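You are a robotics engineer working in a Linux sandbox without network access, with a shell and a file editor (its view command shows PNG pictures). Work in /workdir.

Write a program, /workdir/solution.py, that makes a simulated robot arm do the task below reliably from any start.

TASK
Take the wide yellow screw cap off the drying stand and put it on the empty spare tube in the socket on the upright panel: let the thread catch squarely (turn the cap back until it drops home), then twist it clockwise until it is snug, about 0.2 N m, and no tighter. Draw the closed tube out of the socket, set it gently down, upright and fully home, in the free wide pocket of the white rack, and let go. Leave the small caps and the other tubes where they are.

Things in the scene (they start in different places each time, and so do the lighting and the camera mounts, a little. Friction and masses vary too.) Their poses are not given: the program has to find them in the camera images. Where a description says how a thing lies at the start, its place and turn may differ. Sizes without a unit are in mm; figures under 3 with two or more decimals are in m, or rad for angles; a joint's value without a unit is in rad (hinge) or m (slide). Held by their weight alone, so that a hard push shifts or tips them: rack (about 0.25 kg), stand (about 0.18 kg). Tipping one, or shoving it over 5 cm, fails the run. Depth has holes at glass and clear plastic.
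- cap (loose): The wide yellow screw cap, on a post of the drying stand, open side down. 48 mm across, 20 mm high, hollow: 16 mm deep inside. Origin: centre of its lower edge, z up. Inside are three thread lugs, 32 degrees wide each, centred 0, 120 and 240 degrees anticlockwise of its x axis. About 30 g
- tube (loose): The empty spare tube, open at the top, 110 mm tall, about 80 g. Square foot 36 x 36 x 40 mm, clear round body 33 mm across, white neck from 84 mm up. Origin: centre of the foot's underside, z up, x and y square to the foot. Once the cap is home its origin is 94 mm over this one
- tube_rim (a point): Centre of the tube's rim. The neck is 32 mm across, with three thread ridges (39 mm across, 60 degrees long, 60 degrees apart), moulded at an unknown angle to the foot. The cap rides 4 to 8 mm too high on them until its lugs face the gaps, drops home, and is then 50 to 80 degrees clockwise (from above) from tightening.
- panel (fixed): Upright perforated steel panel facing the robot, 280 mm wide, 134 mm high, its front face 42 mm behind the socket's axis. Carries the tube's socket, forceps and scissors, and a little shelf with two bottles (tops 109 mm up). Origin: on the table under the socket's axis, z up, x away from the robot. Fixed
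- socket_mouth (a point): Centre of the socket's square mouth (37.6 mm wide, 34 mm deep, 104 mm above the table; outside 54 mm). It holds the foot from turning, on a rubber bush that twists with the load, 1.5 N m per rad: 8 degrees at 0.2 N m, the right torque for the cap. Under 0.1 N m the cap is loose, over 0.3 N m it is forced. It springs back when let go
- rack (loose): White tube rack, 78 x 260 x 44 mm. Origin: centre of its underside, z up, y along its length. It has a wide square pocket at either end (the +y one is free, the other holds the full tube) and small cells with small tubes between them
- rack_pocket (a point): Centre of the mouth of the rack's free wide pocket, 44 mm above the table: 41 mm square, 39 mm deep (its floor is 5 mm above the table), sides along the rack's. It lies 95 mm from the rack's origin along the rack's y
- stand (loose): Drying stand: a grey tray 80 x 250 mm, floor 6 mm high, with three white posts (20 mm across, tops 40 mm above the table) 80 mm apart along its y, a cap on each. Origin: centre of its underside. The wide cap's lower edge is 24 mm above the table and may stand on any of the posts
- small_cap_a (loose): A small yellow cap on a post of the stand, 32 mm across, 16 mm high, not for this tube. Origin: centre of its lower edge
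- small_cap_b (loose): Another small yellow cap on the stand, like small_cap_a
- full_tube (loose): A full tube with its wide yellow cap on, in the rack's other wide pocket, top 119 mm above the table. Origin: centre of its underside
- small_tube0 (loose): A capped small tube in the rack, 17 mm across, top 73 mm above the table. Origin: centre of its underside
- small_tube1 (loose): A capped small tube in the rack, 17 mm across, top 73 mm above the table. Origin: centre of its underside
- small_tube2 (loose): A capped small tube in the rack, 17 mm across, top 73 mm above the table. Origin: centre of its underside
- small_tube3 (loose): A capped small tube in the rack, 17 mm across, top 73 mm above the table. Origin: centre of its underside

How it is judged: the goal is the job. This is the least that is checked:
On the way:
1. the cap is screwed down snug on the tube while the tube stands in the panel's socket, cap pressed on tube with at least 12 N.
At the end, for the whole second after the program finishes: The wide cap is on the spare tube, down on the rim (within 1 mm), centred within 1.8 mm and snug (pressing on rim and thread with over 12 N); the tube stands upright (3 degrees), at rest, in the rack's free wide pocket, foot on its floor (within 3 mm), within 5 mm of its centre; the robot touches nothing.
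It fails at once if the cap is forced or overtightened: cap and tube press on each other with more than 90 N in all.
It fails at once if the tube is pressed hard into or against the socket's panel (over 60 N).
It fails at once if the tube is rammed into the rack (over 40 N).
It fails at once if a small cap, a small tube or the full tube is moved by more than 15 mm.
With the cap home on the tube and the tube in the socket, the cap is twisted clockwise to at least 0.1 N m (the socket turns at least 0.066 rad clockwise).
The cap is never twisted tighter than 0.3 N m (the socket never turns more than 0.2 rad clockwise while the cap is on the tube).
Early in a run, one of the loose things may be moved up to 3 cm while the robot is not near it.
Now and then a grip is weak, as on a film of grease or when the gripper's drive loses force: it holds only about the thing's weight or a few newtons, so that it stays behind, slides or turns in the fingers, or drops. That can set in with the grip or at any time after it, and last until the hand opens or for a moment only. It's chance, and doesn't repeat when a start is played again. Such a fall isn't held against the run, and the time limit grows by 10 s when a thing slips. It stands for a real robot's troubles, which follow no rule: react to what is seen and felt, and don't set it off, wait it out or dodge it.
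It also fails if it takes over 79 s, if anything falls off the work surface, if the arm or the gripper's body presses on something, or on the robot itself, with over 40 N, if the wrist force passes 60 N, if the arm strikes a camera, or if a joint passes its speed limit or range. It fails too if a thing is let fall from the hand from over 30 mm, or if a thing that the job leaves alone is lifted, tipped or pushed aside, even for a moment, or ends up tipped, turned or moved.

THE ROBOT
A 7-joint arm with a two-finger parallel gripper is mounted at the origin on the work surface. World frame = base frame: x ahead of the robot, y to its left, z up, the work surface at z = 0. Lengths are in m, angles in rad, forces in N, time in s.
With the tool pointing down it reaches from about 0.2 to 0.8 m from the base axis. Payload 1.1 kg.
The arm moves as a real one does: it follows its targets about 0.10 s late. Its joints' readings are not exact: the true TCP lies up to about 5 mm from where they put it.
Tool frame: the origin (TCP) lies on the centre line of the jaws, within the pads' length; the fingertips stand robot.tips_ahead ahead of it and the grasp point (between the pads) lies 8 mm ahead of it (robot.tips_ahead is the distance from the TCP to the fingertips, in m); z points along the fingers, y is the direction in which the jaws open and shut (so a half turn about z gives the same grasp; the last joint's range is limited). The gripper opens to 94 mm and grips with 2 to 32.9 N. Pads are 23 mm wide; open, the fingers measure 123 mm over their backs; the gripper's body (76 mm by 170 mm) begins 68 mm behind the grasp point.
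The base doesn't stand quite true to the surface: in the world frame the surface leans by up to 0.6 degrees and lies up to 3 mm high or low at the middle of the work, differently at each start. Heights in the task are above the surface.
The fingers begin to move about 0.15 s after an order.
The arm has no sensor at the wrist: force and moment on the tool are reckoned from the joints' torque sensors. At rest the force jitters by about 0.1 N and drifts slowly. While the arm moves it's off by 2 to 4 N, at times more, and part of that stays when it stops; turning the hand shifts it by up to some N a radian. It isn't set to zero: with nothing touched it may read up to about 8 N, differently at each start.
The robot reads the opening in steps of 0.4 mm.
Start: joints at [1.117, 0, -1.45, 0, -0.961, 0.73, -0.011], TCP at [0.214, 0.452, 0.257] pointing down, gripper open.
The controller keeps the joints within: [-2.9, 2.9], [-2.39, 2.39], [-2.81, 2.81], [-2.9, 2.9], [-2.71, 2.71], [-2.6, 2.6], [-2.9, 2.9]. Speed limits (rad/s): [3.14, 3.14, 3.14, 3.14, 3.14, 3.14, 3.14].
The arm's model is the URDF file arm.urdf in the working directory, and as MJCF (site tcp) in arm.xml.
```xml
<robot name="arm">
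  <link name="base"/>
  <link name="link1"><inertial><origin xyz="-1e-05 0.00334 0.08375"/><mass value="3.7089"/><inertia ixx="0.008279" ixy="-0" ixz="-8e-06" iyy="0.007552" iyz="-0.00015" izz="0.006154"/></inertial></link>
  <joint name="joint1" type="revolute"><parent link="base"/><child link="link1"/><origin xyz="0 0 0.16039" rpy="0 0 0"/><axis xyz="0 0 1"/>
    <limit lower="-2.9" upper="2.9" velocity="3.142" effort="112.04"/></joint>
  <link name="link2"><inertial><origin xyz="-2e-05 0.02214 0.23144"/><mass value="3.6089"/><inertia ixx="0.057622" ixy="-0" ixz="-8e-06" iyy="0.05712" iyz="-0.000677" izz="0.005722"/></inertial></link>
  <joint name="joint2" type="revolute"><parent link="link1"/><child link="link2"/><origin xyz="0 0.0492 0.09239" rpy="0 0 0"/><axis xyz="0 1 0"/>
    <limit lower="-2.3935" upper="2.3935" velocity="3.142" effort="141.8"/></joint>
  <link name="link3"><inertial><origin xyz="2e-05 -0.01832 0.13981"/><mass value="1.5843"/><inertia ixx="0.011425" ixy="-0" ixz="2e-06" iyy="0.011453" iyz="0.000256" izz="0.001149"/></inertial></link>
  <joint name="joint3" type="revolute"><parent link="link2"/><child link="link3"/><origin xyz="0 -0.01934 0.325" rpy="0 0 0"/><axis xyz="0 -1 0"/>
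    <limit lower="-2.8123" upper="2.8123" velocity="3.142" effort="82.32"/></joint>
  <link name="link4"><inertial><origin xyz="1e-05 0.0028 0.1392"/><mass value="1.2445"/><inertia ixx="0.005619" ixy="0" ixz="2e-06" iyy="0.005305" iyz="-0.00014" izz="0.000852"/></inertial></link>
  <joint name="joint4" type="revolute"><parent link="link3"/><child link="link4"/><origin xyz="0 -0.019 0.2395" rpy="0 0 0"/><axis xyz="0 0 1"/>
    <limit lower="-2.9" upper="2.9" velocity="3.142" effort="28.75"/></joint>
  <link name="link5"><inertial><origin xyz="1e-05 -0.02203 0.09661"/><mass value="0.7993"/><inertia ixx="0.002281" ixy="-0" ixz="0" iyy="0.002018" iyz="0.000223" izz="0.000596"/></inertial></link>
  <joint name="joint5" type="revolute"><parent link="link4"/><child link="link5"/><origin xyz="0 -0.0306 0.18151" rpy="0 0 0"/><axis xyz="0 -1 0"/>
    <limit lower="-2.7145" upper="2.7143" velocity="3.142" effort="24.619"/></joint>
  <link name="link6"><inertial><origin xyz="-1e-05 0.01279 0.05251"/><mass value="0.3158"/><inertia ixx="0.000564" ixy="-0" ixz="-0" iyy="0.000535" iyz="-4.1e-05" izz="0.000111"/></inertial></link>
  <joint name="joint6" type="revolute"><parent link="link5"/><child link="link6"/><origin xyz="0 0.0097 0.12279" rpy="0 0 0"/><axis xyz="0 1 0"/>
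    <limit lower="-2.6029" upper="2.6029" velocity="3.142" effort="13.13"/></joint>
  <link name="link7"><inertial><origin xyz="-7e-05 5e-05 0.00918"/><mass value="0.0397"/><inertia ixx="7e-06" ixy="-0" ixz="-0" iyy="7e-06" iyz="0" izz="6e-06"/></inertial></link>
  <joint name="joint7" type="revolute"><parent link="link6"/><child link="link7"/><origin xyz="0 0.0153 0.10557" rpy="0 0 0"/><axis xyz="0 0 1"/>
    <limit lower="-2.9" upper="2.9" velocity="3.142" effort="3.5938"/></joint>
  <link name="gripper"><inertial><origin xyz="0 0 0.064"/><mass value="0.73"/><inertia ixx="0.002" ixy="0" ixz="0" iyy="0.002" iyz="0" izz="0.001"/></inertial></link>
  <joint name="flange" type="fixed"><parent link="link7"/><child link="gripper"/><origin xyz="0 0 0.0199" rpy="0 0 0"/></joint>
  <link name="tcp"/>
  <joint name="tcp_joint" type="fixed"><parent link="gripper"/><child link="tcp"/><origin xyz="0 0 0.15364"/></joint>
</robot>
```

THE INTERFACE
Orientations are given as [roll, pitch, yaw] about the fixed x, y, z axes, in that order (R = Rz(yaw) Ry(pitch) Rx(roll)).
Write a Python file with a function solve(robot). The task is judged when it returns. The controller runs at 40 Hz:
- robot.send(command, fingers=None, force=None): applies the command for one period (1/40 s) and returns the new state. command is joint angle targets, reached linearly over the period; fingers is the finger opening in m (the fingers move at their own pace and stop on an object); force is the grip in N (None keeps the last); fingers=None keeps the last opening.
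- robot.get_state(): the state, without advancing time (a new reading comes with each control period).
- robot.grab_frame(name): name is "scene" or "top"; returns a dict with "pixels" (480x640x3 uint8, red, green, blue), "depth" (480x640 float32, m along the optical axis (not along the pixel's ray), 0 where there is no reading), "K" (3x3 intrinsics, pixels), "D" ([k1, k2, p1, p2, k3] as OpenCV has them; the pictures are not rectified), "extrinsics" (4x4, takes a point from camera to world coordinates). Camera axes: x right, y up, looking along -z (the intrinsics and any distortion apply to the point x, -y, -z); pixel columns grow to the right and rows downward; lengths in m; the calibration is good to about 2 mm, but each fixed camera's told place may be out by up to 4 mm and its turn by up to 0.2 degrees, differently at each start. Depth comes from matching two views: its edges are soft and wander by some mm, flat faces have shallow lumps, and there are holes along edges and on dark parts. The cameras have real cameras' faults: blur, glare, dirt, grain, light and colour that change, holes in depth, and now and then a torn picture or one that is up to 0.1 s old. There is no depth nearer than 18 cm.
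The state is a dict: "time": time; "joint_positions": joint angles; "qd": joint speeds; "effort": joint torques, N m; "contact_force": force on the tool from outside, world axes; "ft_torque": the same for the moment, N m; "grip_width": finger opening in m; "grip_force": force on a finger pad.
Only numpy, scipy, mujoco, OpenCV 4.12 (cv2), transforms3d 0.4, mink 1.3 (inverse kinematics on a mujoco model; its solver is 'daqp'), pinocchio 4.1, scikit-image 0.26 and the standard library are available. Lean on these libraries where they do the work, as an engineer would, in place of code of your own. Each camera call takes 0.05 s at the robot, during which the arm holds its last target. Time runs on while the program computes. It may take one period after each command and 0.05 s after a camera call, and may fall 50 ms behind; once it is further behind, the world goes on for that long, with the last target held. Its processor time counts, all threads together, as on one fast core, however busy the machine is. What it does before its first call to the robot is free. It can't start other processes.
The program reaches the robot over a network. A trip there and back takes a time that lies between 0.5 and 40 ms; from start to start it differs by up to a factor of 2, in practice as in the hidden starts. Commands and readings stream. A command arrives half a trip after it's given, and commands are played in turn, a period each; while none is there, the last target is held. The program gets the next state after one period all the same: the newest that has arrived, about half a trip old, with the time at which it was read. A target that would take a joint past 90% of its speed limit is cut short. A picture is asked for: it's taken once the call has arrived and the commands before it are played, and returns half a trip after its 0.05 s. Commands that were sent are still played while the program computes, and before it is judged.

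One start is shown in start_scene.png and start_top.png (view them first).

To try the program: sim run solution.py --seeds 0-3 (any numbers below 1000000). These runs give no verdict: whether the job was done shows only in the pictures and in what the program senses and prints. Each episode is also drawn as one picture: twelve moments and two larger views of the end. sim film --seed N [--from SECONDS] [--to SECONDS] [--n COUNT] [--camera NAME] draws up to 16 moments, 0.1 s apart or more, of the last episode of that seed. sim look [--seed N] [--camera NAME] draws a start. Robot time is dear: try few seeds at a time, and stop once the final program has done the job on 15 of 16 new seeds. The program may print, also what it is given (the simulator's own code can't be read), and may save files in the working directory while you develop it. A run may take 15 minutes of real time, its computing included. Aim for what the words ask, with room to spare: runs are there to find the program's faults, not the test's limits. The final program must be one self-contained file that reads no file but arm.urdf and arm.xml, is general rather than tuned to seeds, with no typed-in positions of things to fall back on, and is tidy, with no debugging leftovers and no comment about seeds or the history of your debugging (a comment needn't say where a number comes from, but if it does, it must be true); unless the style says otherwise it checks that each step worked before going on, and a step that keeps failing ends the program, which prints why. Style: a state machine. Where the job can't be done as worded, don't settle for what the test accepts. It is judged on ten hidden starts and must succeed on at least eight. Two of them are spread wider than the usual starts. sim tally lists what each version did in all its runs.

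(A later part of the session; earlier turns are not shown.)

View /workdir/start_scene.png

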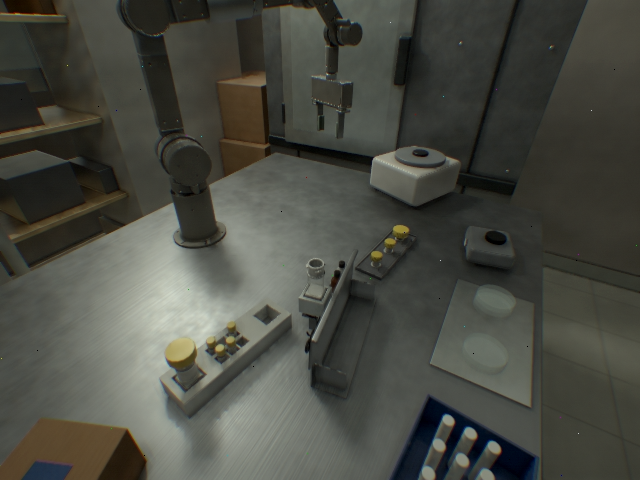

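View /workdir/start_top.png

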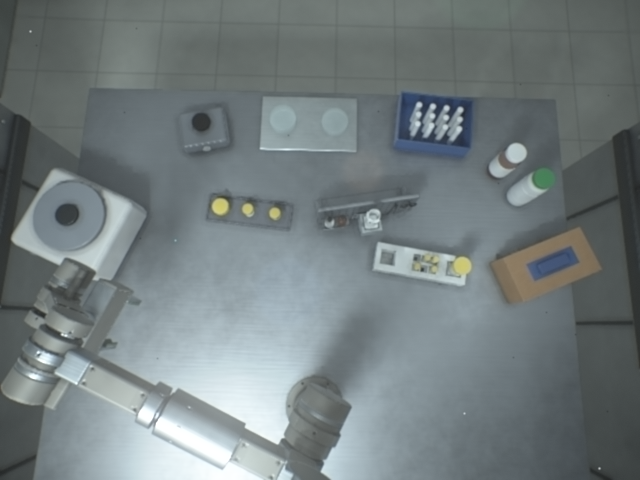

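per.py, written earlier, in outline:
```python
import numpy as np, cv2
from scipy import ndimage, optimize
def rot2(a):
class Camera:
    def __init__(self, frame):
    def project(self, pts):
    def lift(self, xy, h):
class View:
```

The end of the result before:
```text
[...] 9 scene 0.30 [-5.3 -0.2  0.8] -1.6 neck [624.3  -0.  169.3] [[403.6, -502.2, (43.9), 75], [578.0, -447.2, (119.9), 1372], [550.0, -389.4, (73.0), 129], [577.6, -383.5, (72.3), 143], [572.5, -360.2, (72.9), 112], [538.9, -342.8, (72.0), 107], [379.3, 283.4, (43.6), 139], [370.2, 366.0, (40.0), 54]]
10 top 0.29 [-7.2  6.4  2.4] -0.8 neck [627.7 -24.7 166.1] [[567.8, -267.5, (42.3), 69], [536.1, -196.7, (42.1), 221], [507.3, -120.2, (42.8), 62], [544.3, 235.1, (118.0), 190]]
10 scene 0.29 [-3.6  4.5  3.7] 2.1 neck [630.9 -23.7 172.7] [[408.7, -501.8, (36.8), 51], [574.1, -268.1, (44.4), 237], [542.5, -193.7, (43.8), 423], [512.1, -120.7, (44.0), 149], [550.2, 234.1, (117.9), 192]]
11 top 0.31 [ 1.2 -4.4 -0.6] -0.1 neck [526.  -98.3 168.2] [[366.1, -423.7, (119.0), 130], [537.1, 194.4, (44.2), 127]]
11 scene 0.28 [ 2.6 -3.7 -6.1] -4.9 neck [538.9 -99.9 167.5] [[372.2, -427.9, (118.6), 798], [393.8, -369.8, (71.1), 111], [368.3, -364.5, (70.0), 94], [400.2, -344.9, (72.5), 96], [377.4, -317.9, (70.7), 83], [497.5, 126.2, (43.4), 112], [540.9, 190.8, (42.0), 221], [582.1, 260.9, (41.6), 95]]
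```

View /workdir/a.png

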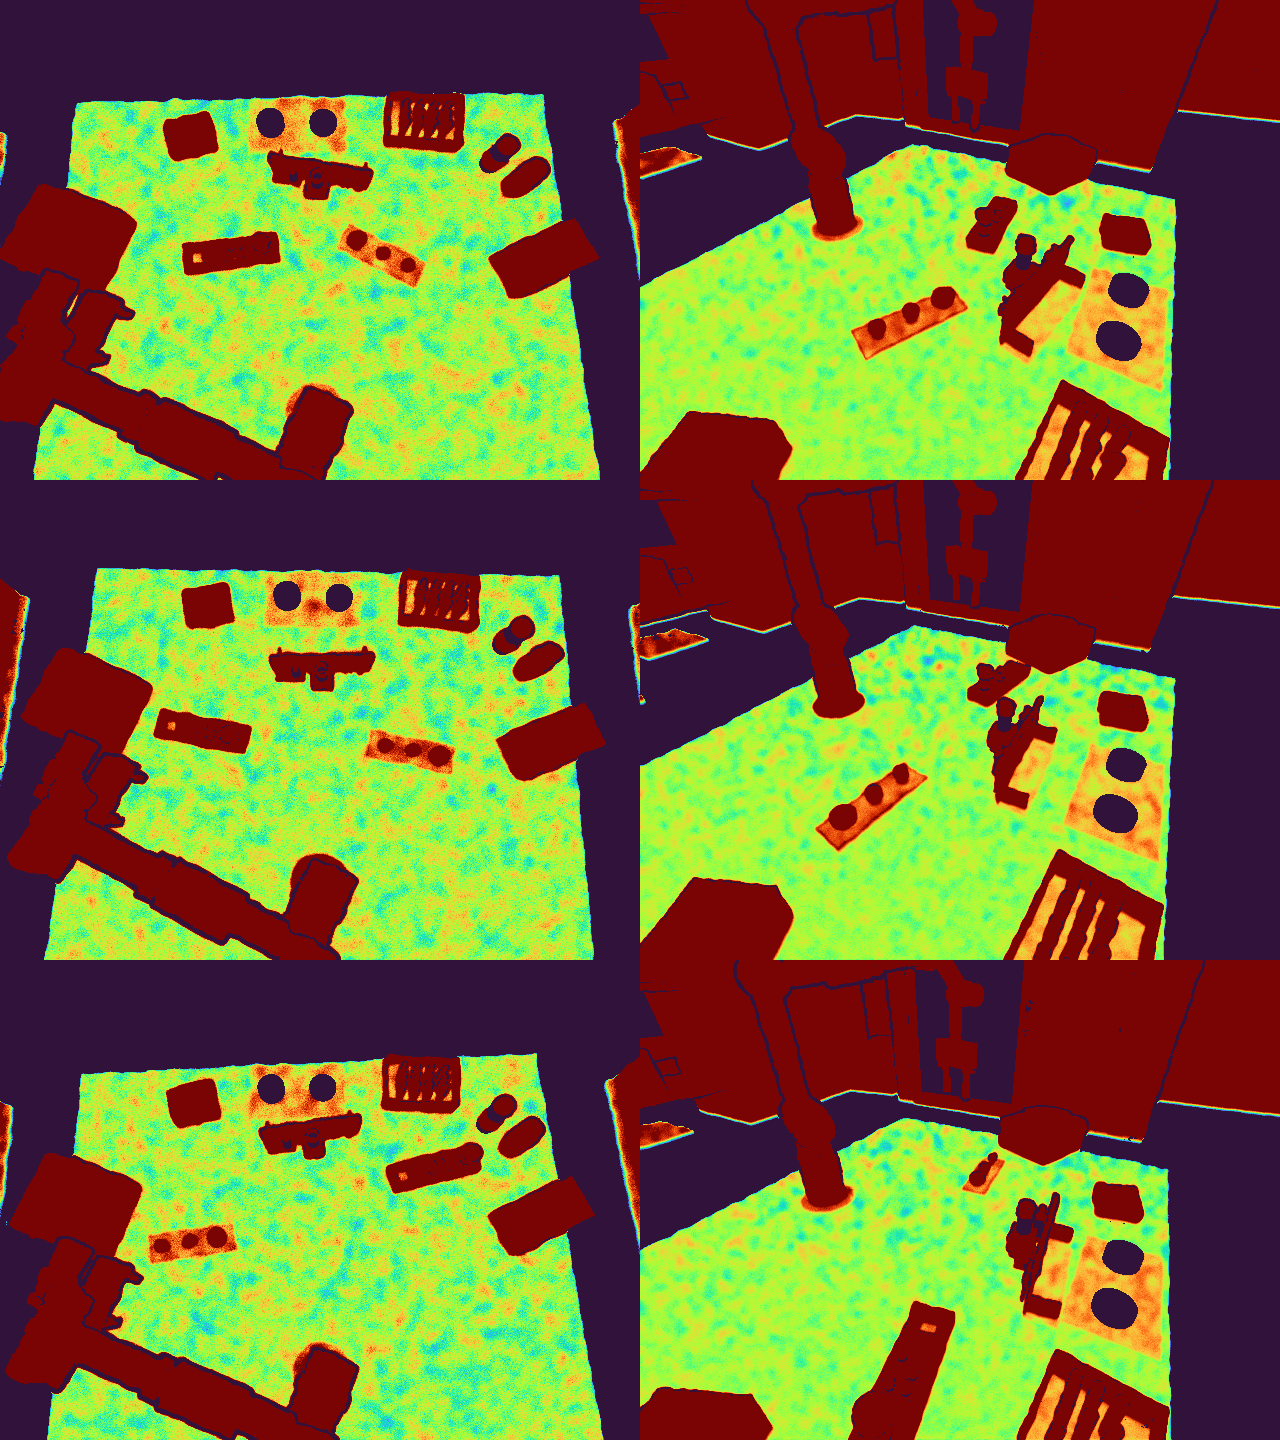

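```bash
cd /workdir; cat > armlib.py <<'E'
import numpy as np, mujoco, mink
DT=1/40
def down(yaw):
    c,s=np.cos(yaw),np.sin(yaw)
    return np.array([[c,s,0],[s,-c,0],[0,0,-1.]])
class Arm:
    def __init__(self):
        self.model=mujoco.MjModel.from_xml_path('arm.xml')
        self.cfg=mink.Configuration(self.model); self.probe=mink.Configuration(self.model)
        self.task=mink.FrameTask('tcp','site',position_cost=1.,orientation_cost=.5,lm_damping=1e-3)
        self.posture=mink.PostureTask(self.model,cost=np.array([0,0,0,1,1,1,0])*3e-3)
        self.limits=[mink.ConfigurationLimit(self.model)]
        self.log=[]
    def attach(self,robot):
        self.robot=robot; self.state=robot.get_state()
        q=np.array(self.state['joint_positions']); self.cfg.update(q); self.posture.set_target(q)
        self.pos,R=self.fk(q); self.yaw=np.arctan2(R[1,0],R[0,0]); self.tag=''
    def fk(self,q):
        self.probe.update(q); T=self.probe.get_transform_frame_to_world('tcp','site')
        return T.translation().copy(),T.rotation().as_matrix()
    def step(self,pos=None,yaw=None,fingers=None,force=None):
        if pos is not None: self.pos=np.array(pos,float)
        if yaw is not None: self.yaw=yaw
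        self.task.set_target(mink.SE3.from_rotation_and_translation(mink.SO3.from_matrix(down(self.yaw)),self.pos))
        for _ in range(2):
            self.cfg.integrate_inplace(mink.solve_ik(self.cfg,[self.task,self.posture],1.,'daqp',limits=self.limits),1.)
        self.state=s=self.robot.send(self.cfg.q,fingers,force)
        p,R=self.fk(s['joint_positions'])
        self.log.append(dict(s,cmd=self.pos.copy(),cyaw=self.yaw,p=p,yaw=np.arctan2(R[1,0],R[0,0]),qc=self.cfg.q.copy(),tag=self.tag))
    def move(self,pos,yaw=None,T=None):
        p0,y0=self.pos.copy(),self.yaw; pos=np.array(pos,float); yaw=y0 if yaw is None else yaw
        T=T or max(.3,np.linalg.norm(pos-p0)/.3+.3,abs(yaw-y0)/1.2)
        n=int(T/DT)
        for i in range(1,n+1):
            u=i/n;u=u**3*(10-15*u+6*u*u)
            self.step(p0+(pos-p0)*u,y0+(yaw-y0)*u)
    def wait(self,T,**k):
        for _ in range(int(T/DT)): self.step(**k)
E
cat > e1.py <<'E'
import sys;sys.path.insert(0,'/workdir')
import pickle
from per import *
from armlib import *
def solve(robot):
    arm=Arm();arm.attach(robot);print(arm.pos,arm.yaw)
    shots=[]
    def shot(tag,n=4):
        fr={c:[robot.grab_frame(c) for _ in range(n)] for c in ('top','scene')}
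        shots.append((tag,arm.state,fr));return fr
    fr=shot('start');V={n:View(Camera(fr[n][0]),fr[n]) for n in fr}
    caps=[];necks=[]
    for n,v in V.items():
        m=v.work&(v.yellow>.2)&(abs(v.h-.044)<.005)&(v.pts[...,1]>-.45);lab,k=ndimage.label(m)
        w=[(v.depth[lab==i]**3).sum() for i in range(1,k+1)];q=lab==np.argmax(w)+1
        caps.append(v.pts[q].mean(0))
        q=v.work&(v.h>.165)&(v.h<.19)&(abs(v.pts[...,1])<.2)&(v.pts[...,0]>.35);necks.append(v.pts[q].mean(0))
    print(caps,necks)
    cap=np.mean(caps,0);neck=np.mean(necks,0);z0=np.mean([v.cam.table@[*cap[:2],1] for v in V.values()]);z1=np.mean([v.cam.table@[*neck[:2],1] for v in V.values()])
    yaw=np.pi/2 if arm.yaw>0 else -np.pi/2
    y0=arm.yaw-1.117+np.arctan2(cap[1],cap[0])
    arm.tag='tocap';arm.move([*cap[:2],.26],y0);arm.wait(.5);shot('high')
    y1=y0+np.pi/2
    arm.move([*cap[:2],.09],y1);arm.wait(.5);shot('hover')
    arm.move([*cap[:2],z0+.044]);arm.wait(.5);shot('around')
    arm.tag='close';arm.wait(1.2,fingers=0,force=20);print(arm.state)
    arm.tag='lift';arm.move([*cap[:2],.1]);arm.wait(.3);shot('lifted');arm.move([*cap[:2],.24])
    arm.tag='totube';arm.move([*neck[:2],z1+.215]);arm.wait(.5);shot('above0')
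    arm.tag='turn'
    for k in (1,2,3,4):
        arm.move(arm.pos,y1-k*np.pi/4);arm.wait(.5);shot('above%d'%k)
    arm.tag='down';f0=arm.state['contact_force'][2]
    for i in range(200):
        arm.step(arm.pos-[0,0,.01*DT])
        if arm.state['contact_force'][2]-f0>9:break
    arm.tag='rest';arm.wait(1);shot('touch')
    arm.tag='up';arm.move(arm.pos+[0,0,.02],T=2);arm.wait(.5)
    pickle.dump((shots,arm.log),open('data/e1.pkl','wb'))
E
sim run e1.py --seeds 3; ls pics
```

```text
seed 3: stopped at 27.82 s: the program stopped with an error, or used up its computing time (27.82 s, 0.1 s of it while the program computed)
  peaks (forces smoothed over 0.04 s; joint_speed as a share of its limit): {'wrist_N': 10.21, 'joint_speed': 0.71}
  printed:
    Traceback (most recent call last):
      File "/workdir/e1.py", line 38, in solve
        pickle.dump((shots,arm.log),open('data/e1.pkl','wb'))
        ~~~~~~~~~~~^^^^^^^^^^^^^^^^^^^^^^^^^^^^^^^^^^^^^^^^^^
    OSError: [Errno 27] File too large
    [0.21401541 0.45142707 0.25667285] -2.013588635982859
    [array([ 0.35463492, -0.32998103,  0.04321108]), array([ 0.35979209, -0.33518238,  0.03941215])] [array([0.55918021, 0.00221057, 0.16808494]), array([0.55898734, 0.0041973 , 0.17051187])]
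    {'time': 9.6917, 'joint_positions': array([-7.61546526e-01,  1.14204575e-01, -1.81058177e+00,  9.99344348e-05,
           -7.42308208e-01,  4.74362791e-01, -1.59257407e+00]), 'qd': array([ 2.01018249e-03, -4.84027074e-03, -1.30246297e-03,  4.70677409e-04,
           -2.38823947e-03,  1.32900501e-03, -5.37353783e-05]), 'effort': array([  2.53200076, -27.35401773,  20.42697036,  -1.5498572 ,
             1.29360957,  -0.6187647 ,  -0.17163583]), 'contact_force': array([ 1.32886824,  0.2510766 , -0.33773903]), 'ft_torque': array([ 0.03166955, -0.07875802,  0.00728748]), 'grip_force': 19.99048302488518, 'grip_width': 0.047875}
seed 3 drawn, picture: /workdir/pics/film_13_3.png
1 run
film_13_3.png
```

View /workdir/pics/film_13_3.png

```bash
cd /workdir; ls -la data/e1.pkl; rm data/e1.pkl; df -h . | tail -1; sed -i "s|    pickle.dump((shots,arm.log).*|    pickle.dump(arm.log,open('data/e1_log.pkl','wb'))\n    for i,s in enumerate(shots): pickle.dump(s,open('data/e1_%d.pkl'%i,'wb'))|" e1.py; sim run e1.py --seeds 3 | head -3; ls data
```

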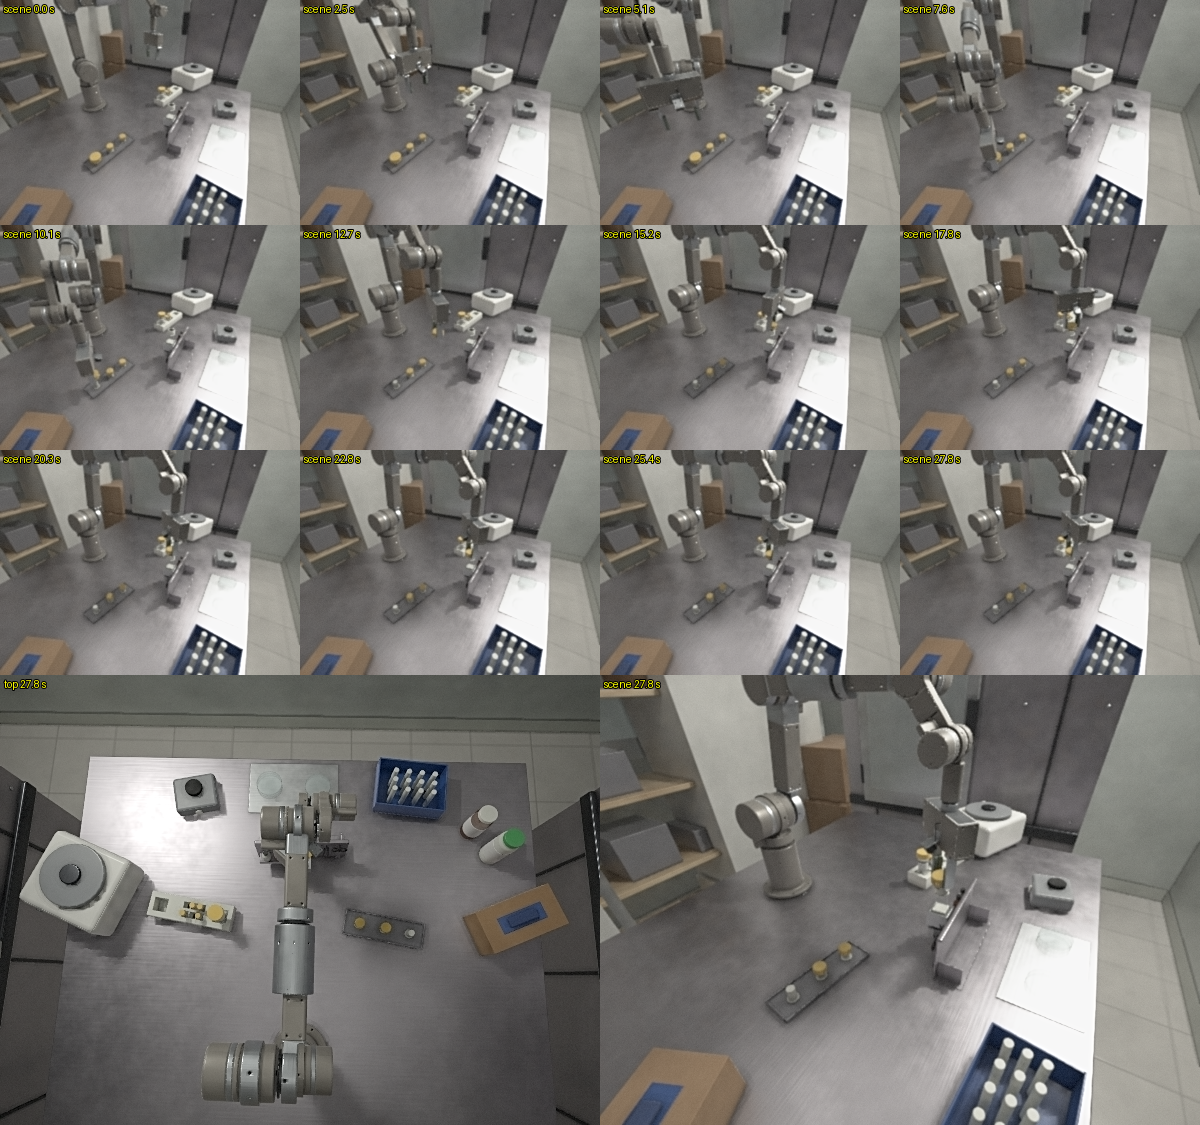

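```text
-rw-r--r-- 1 agent agent 67108864 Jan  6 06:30 data/e1.pkl
/dev/vda        252G  2.4G   79G   3% /
seed 3: ran (29.17 s, 0.16 s of it while the program computed)
  peaks (forces smoothed over 0.04 s; joint_speed as a share of its limit): {'wrist_N': 10.17, 'joint_speed': 0.71}
  printed:
e1_0.pkl
e1_1.pkl
e1_10.pkl
e1_2.pkl
e1_3.pkl
e1_4.pkl
e1_5.pkl
e1_6.pkl
e1_7.pkl
e1_8.pkl
e1_9.pkl
e1_log.pkl
s0.pkl
s1.pkl
s10.pkl
s11.pkl
s2.pkl
s3.pkl
s4.pkl
s5.pkl
s6.pkl
s7.pkl
s8.pkl
s9.pkl
```

```bash
cd /workdir; python -c "import matplotlib;print(matplotlib.__version__)"; cat > v3.py <<'E'
import pickle
from per import *
from armlib import *
arm=Arm();ims=[]
for i in range(1,11):
    tag,st,fr=pickle.load(open(f'data/e1_{i}.pkl','rb'))
    p,R=arm.fk(st['joint_positions'])
    for n in ('scene','top'):
        c=Camera(fr[n][0]);u,v=c.project(p).astype(int)
        im=np.mean([f['pixels'] for f in fr[n]],0).astype(np.uint8)[...,::-1]
        im=cv2.resize(im[v-50:v+30,u-40:u+40],None,fx=5,fy=5,interpolation=cv2.INTER_CUBIC);cv2.putText(im,tag,(5,20),0,.7,(0,0,255),2)
        ims.append(im)
cv2.imwrite('a.png',np.vstack([np.hstack(ims[i*4:i*4+4]) for i in range(5)]))
E
python v3.py
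cat > plot.py <<'E'
import numpy as np,cv2,pickle,sys
def plot(L,out,t0=0,t1=1e9):
    L=[l for l in L if t0<=l['time']<=t1];g=lambda k:np.array([l[k] for l in L]);t=g('time')
    P=[('F',g('contact_force')),('M',g('ft_torque')),('eff7',g('effort')[:,6:]),('z mm (meas,cmd)',np.c_[g('p')[:,2],g('cmd')[:,2]]*1e3),('p-cmd mm',np.clip((g('p')-g('cmd'))*1e3,-3,3)),('yaw',np.degrees(np.c_[np.unwrap(g('yaw'))+2*np.pi*round((g('cyaw')[0]-g('yaw')[0])/2/np.pi),g('cyaw')])),('grip',np.c_[g('grip_width')*1e3,g('grip_force')])]
    W,H=1500,200;im=np.full((H*len(P),W,3),255,np.uint8);X=lambda a:60+(a-t[0])/(t[-1]-t[0])*(W-70)
    for k,(n,y) in enumerate(P):
        lo,hi=y.min(),y.max()+1e-9;Y=lambda a:k*H+H-15-(a-lo)/(hi-lo)*(H-30)
        for a in np.linspace(lo,hi,5):
            cv2.line(im,(60,int(Y(a))),(W,int(Y(a))),(220,)*3);cv2.putText(im,'%.4g'%a,(0,int(Y(a))+4),0,.4,(0,0,0))
        for a in np.arange(np.ceil(t[0]),t[-1],1 if t[-1]-t[0]<35 else 2):
            cv2.line(im,(int(X(a)),k*H),(int(X(a)),k*H+H),(225,)*3);cv2.putText(im,'%d'%a,(int(X(a)),k*H+H-2),0,.35,(0,0,0))
        for j in range(y.shape[1]):
            cv2.polylines(im,[(np.c_[X(t),Y(y[:,j])]*8).astype(np.int32)],False,[(0,0,220),(0,160,0),(220,0,0)][j],1,cv2.LINE_AA,3)
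        cv2.putText(im,n,(65,k*H+14),0,.5,(0,0,0))
    for i in range(1,len(L)):
        if L[i]['tag']!=L[i-1]['tag']: cv2.putText(im,L[i]['tag'],(int(X(t[i])),28+12*(i%3)),0,.4,(120,0,120))
    cv2.imwrite(out,im)
if __name__=='__main__': plot(pickle.load(open(sys.argv[1],'rb')),'p.png',*map(float,sys.argv[2:]))
E
python plot.py data/e1_log.pkl
```

View /workdir/a.png

View /workdir/p.png

```text
Traceback (most recent call last):
  File "<string>", line 1, in <module>
    import matplotlib;print(matplotlib.__version__)
    ^^^^^^^^^^^^^^^^^
ModuleNotFoundError: No module named 'matplotlib'
```

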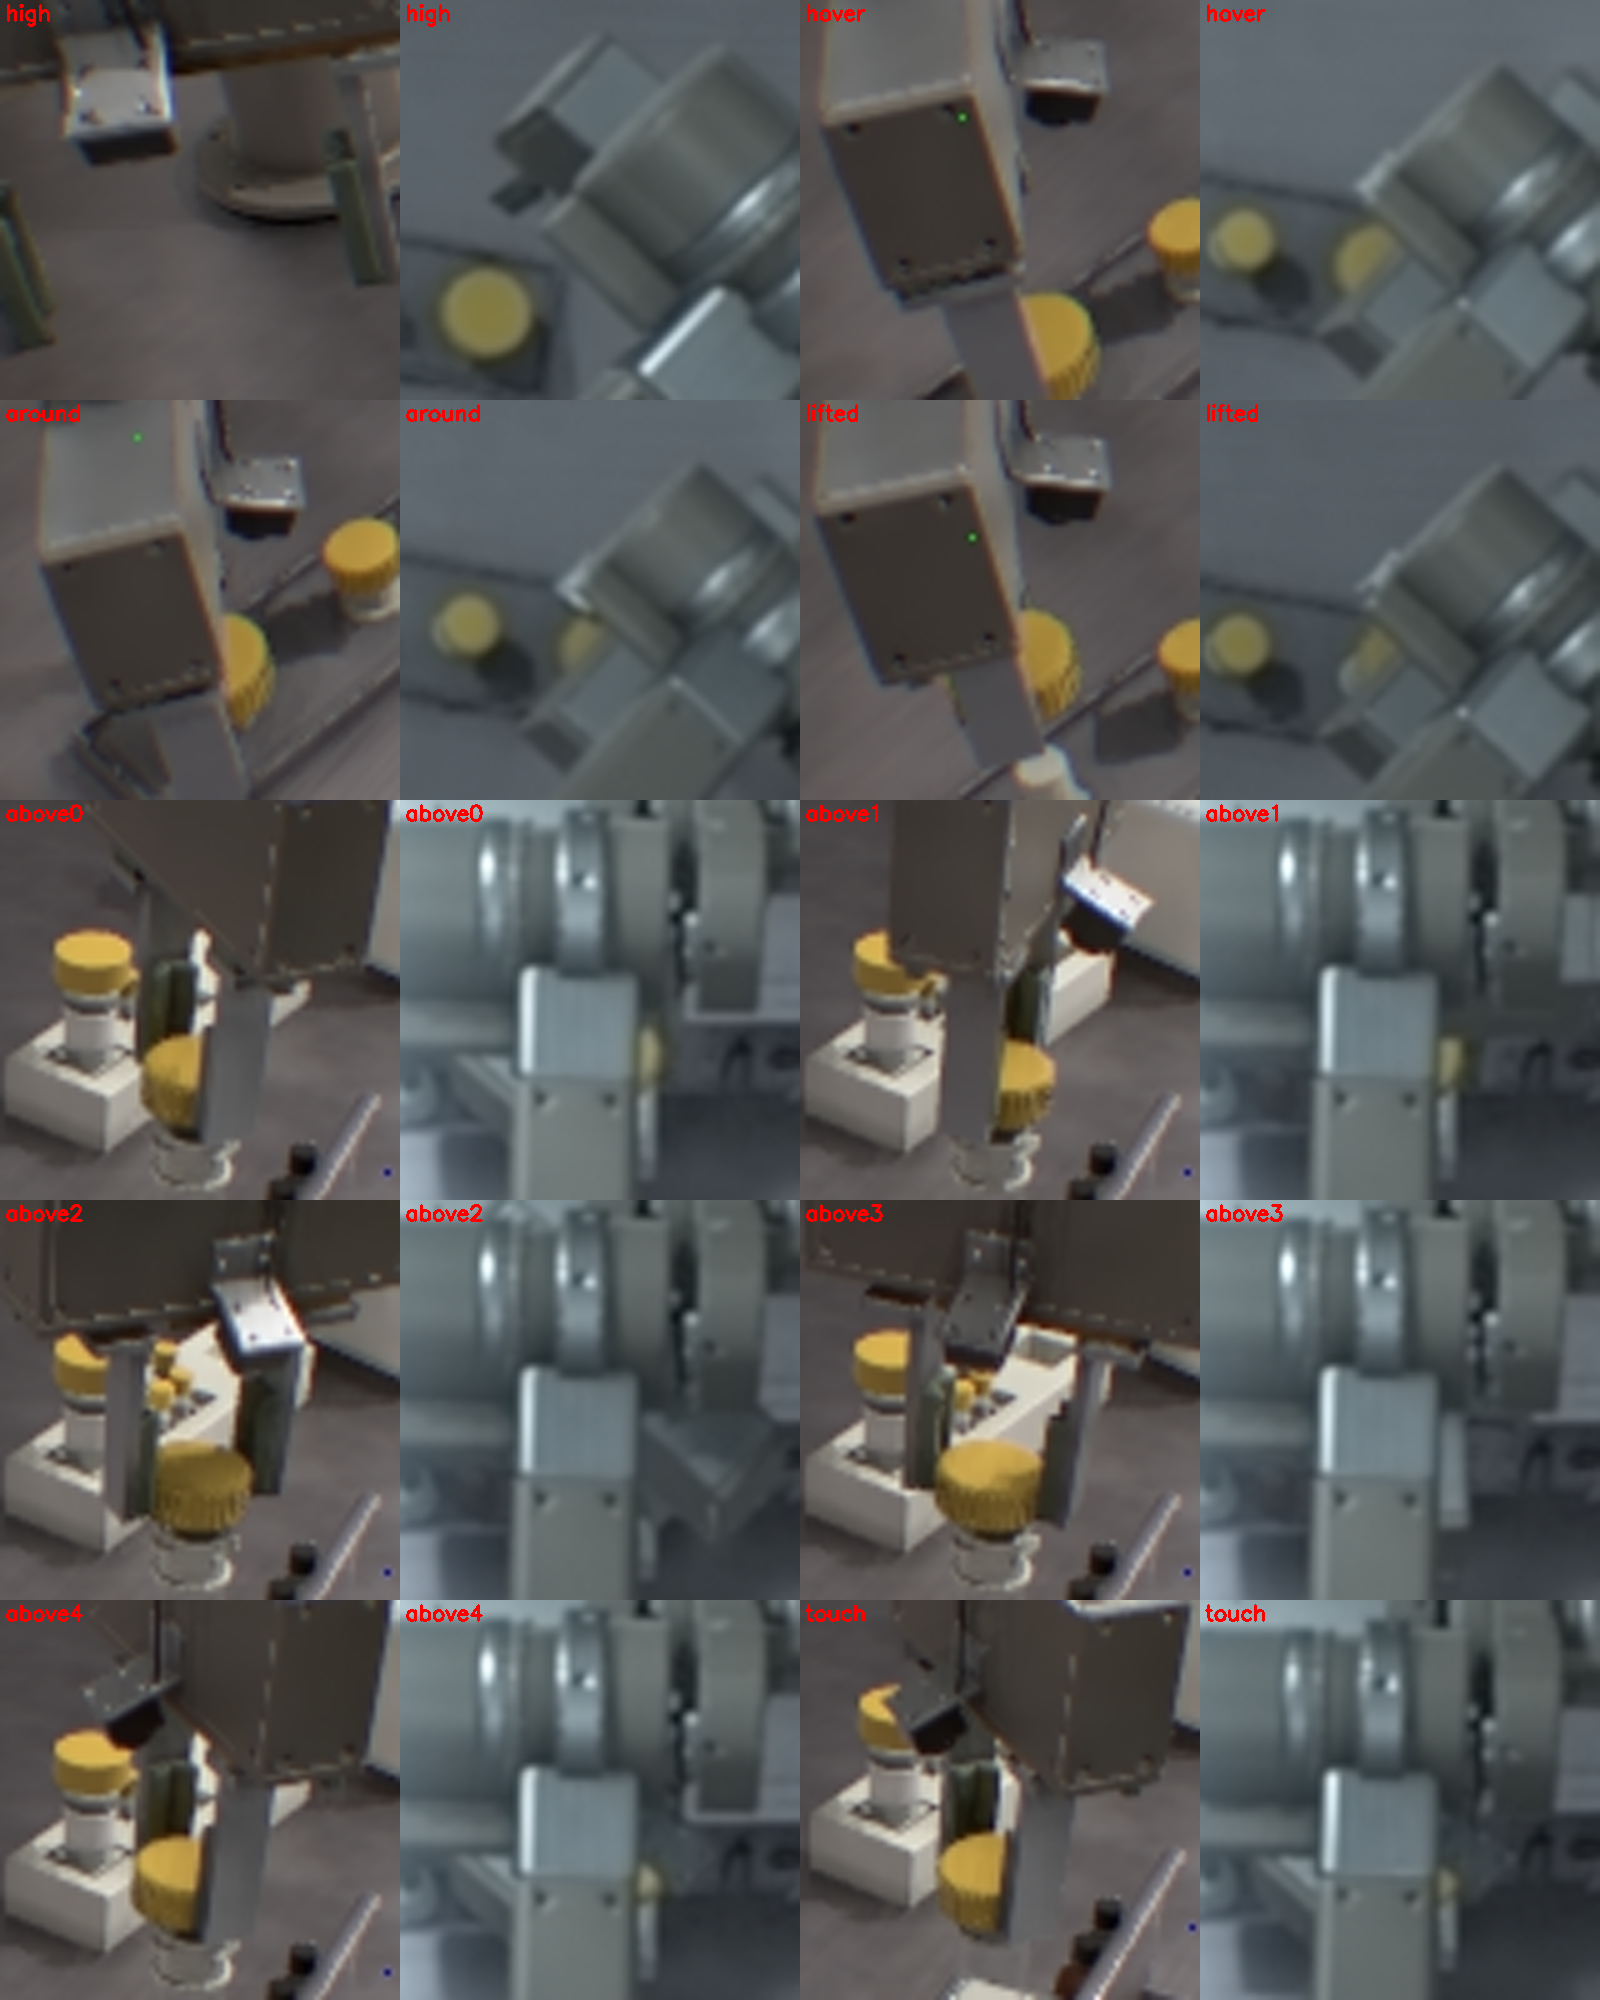

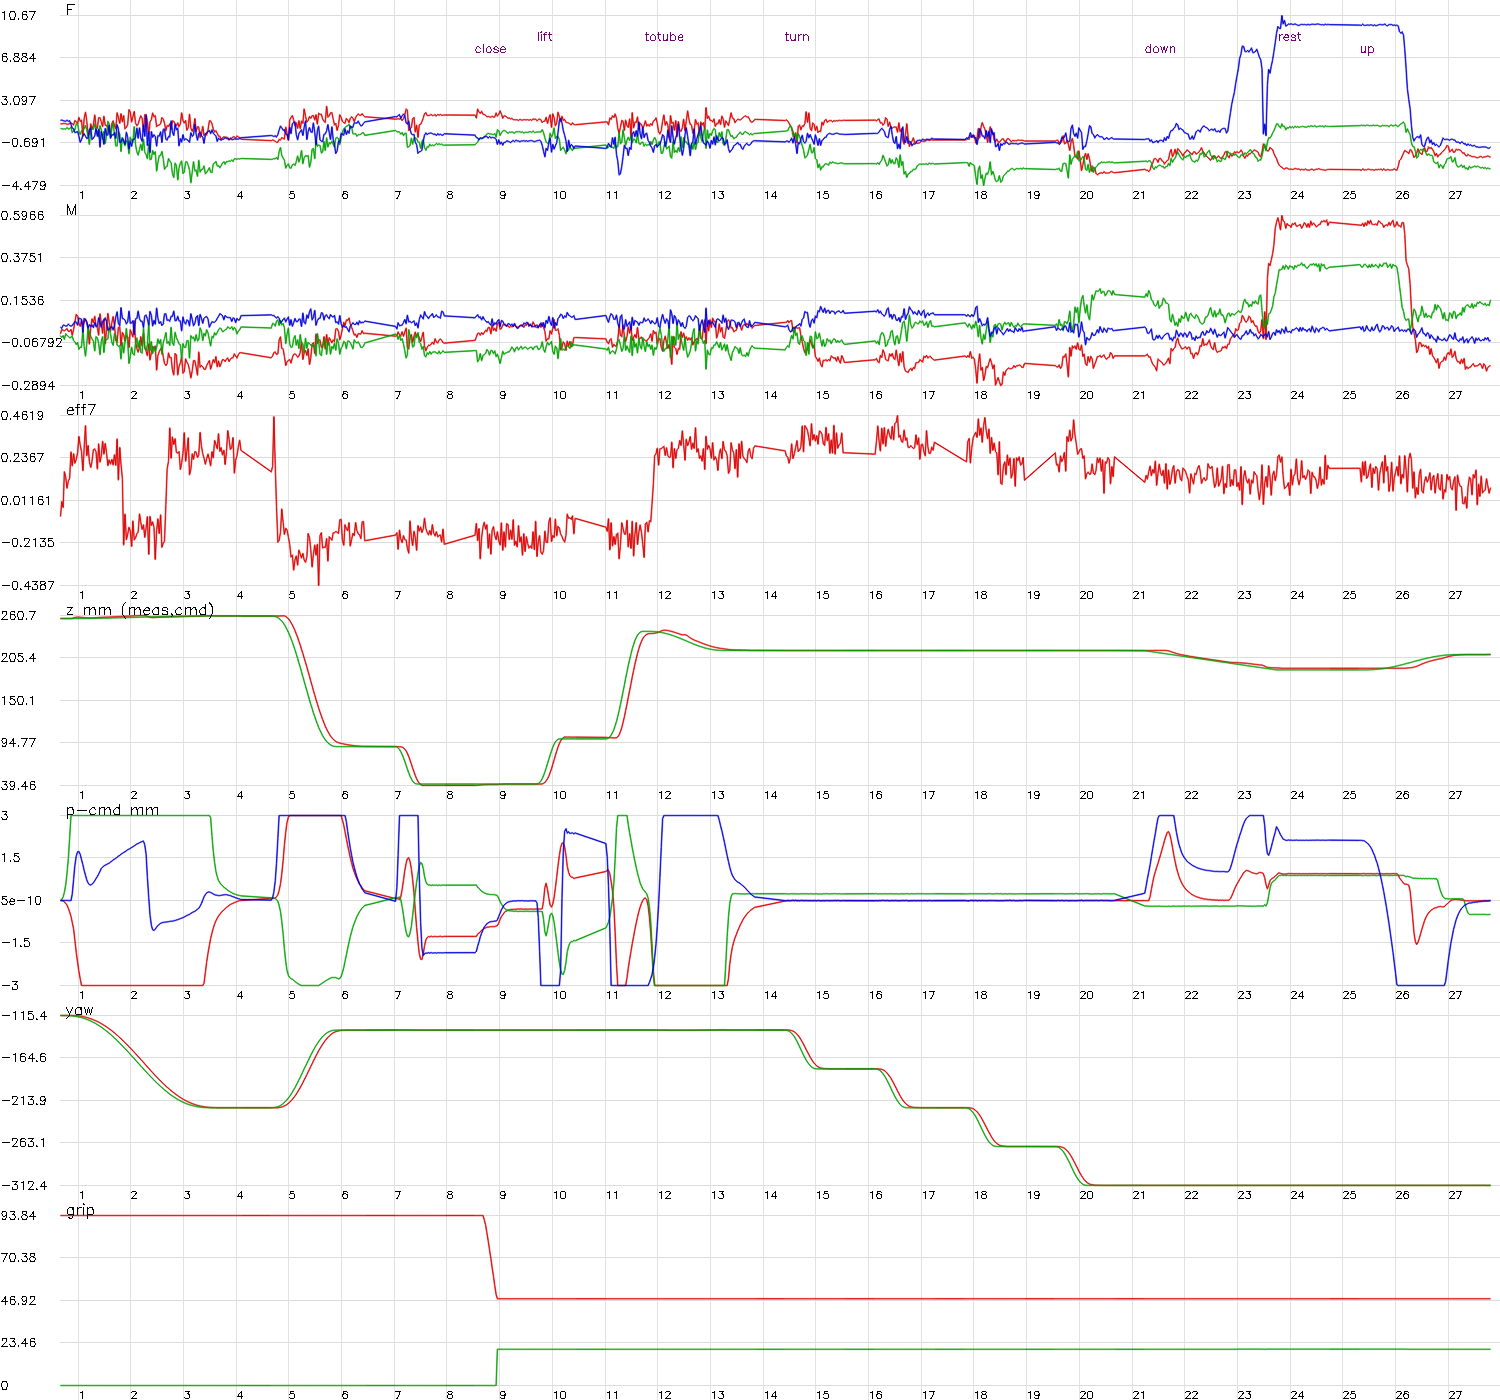

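```bash
cd /workdir; cat > v4.py <<'E'
import pickle
from per import *
from armlib import *
arm=Arm();S=2500;ims=[np.full((750,520,3),255,np.uint8) for _ in range(6)]
rng=np.random.default_rng(0)
for i in range(0,11):
    tag,st,fr=pickle.load(open(f'data/e1_{i}.pkl','rb'))
    p,R=arm.fk(st['joint_positions']);col=rng.integers(0,220,3).tolist()
    for j,n in enumerate(('scene','top')):
        v=View(Camera(fr[n][0]),fr[n]);P=(v.pts[v.valid&(v.h>.06)]-p)@R
        P=P[(abs(P[:,:2]).max(1)<.1)&(P[:,2]<.03)&(P[:,2]>-.2)]
        for k,(a,b) in enumerate(((0,2),(1,2),(0,1))):
            for q in (P if k<2 else P[(P[:,2]<-.05)&(P[:,2]>-.13)]): cv2.circle(ims[j*3+k],(int(260+q[a]*S),int((600 if k<2 else 375)+q[b]*S)),0,col)
for k,im in enumerate(ims):
    y0=600 if k%3<2 else 375
    for g in range(-10,11):
        cv2.line(im,(260+g*50,0),(260+g*50,750),(200,200,200) if g else (0,0,255));cv2.line(im,(0,y0+g*50),(520,y0+g*50),(200,200,200) if g else (0,0,255))
cv2.imwrite('a.png',np.vstack([np.hstack(ims[:3]),np.hstack(ims[3:])]))
E
python v4.py
```

View /workdir/a.png

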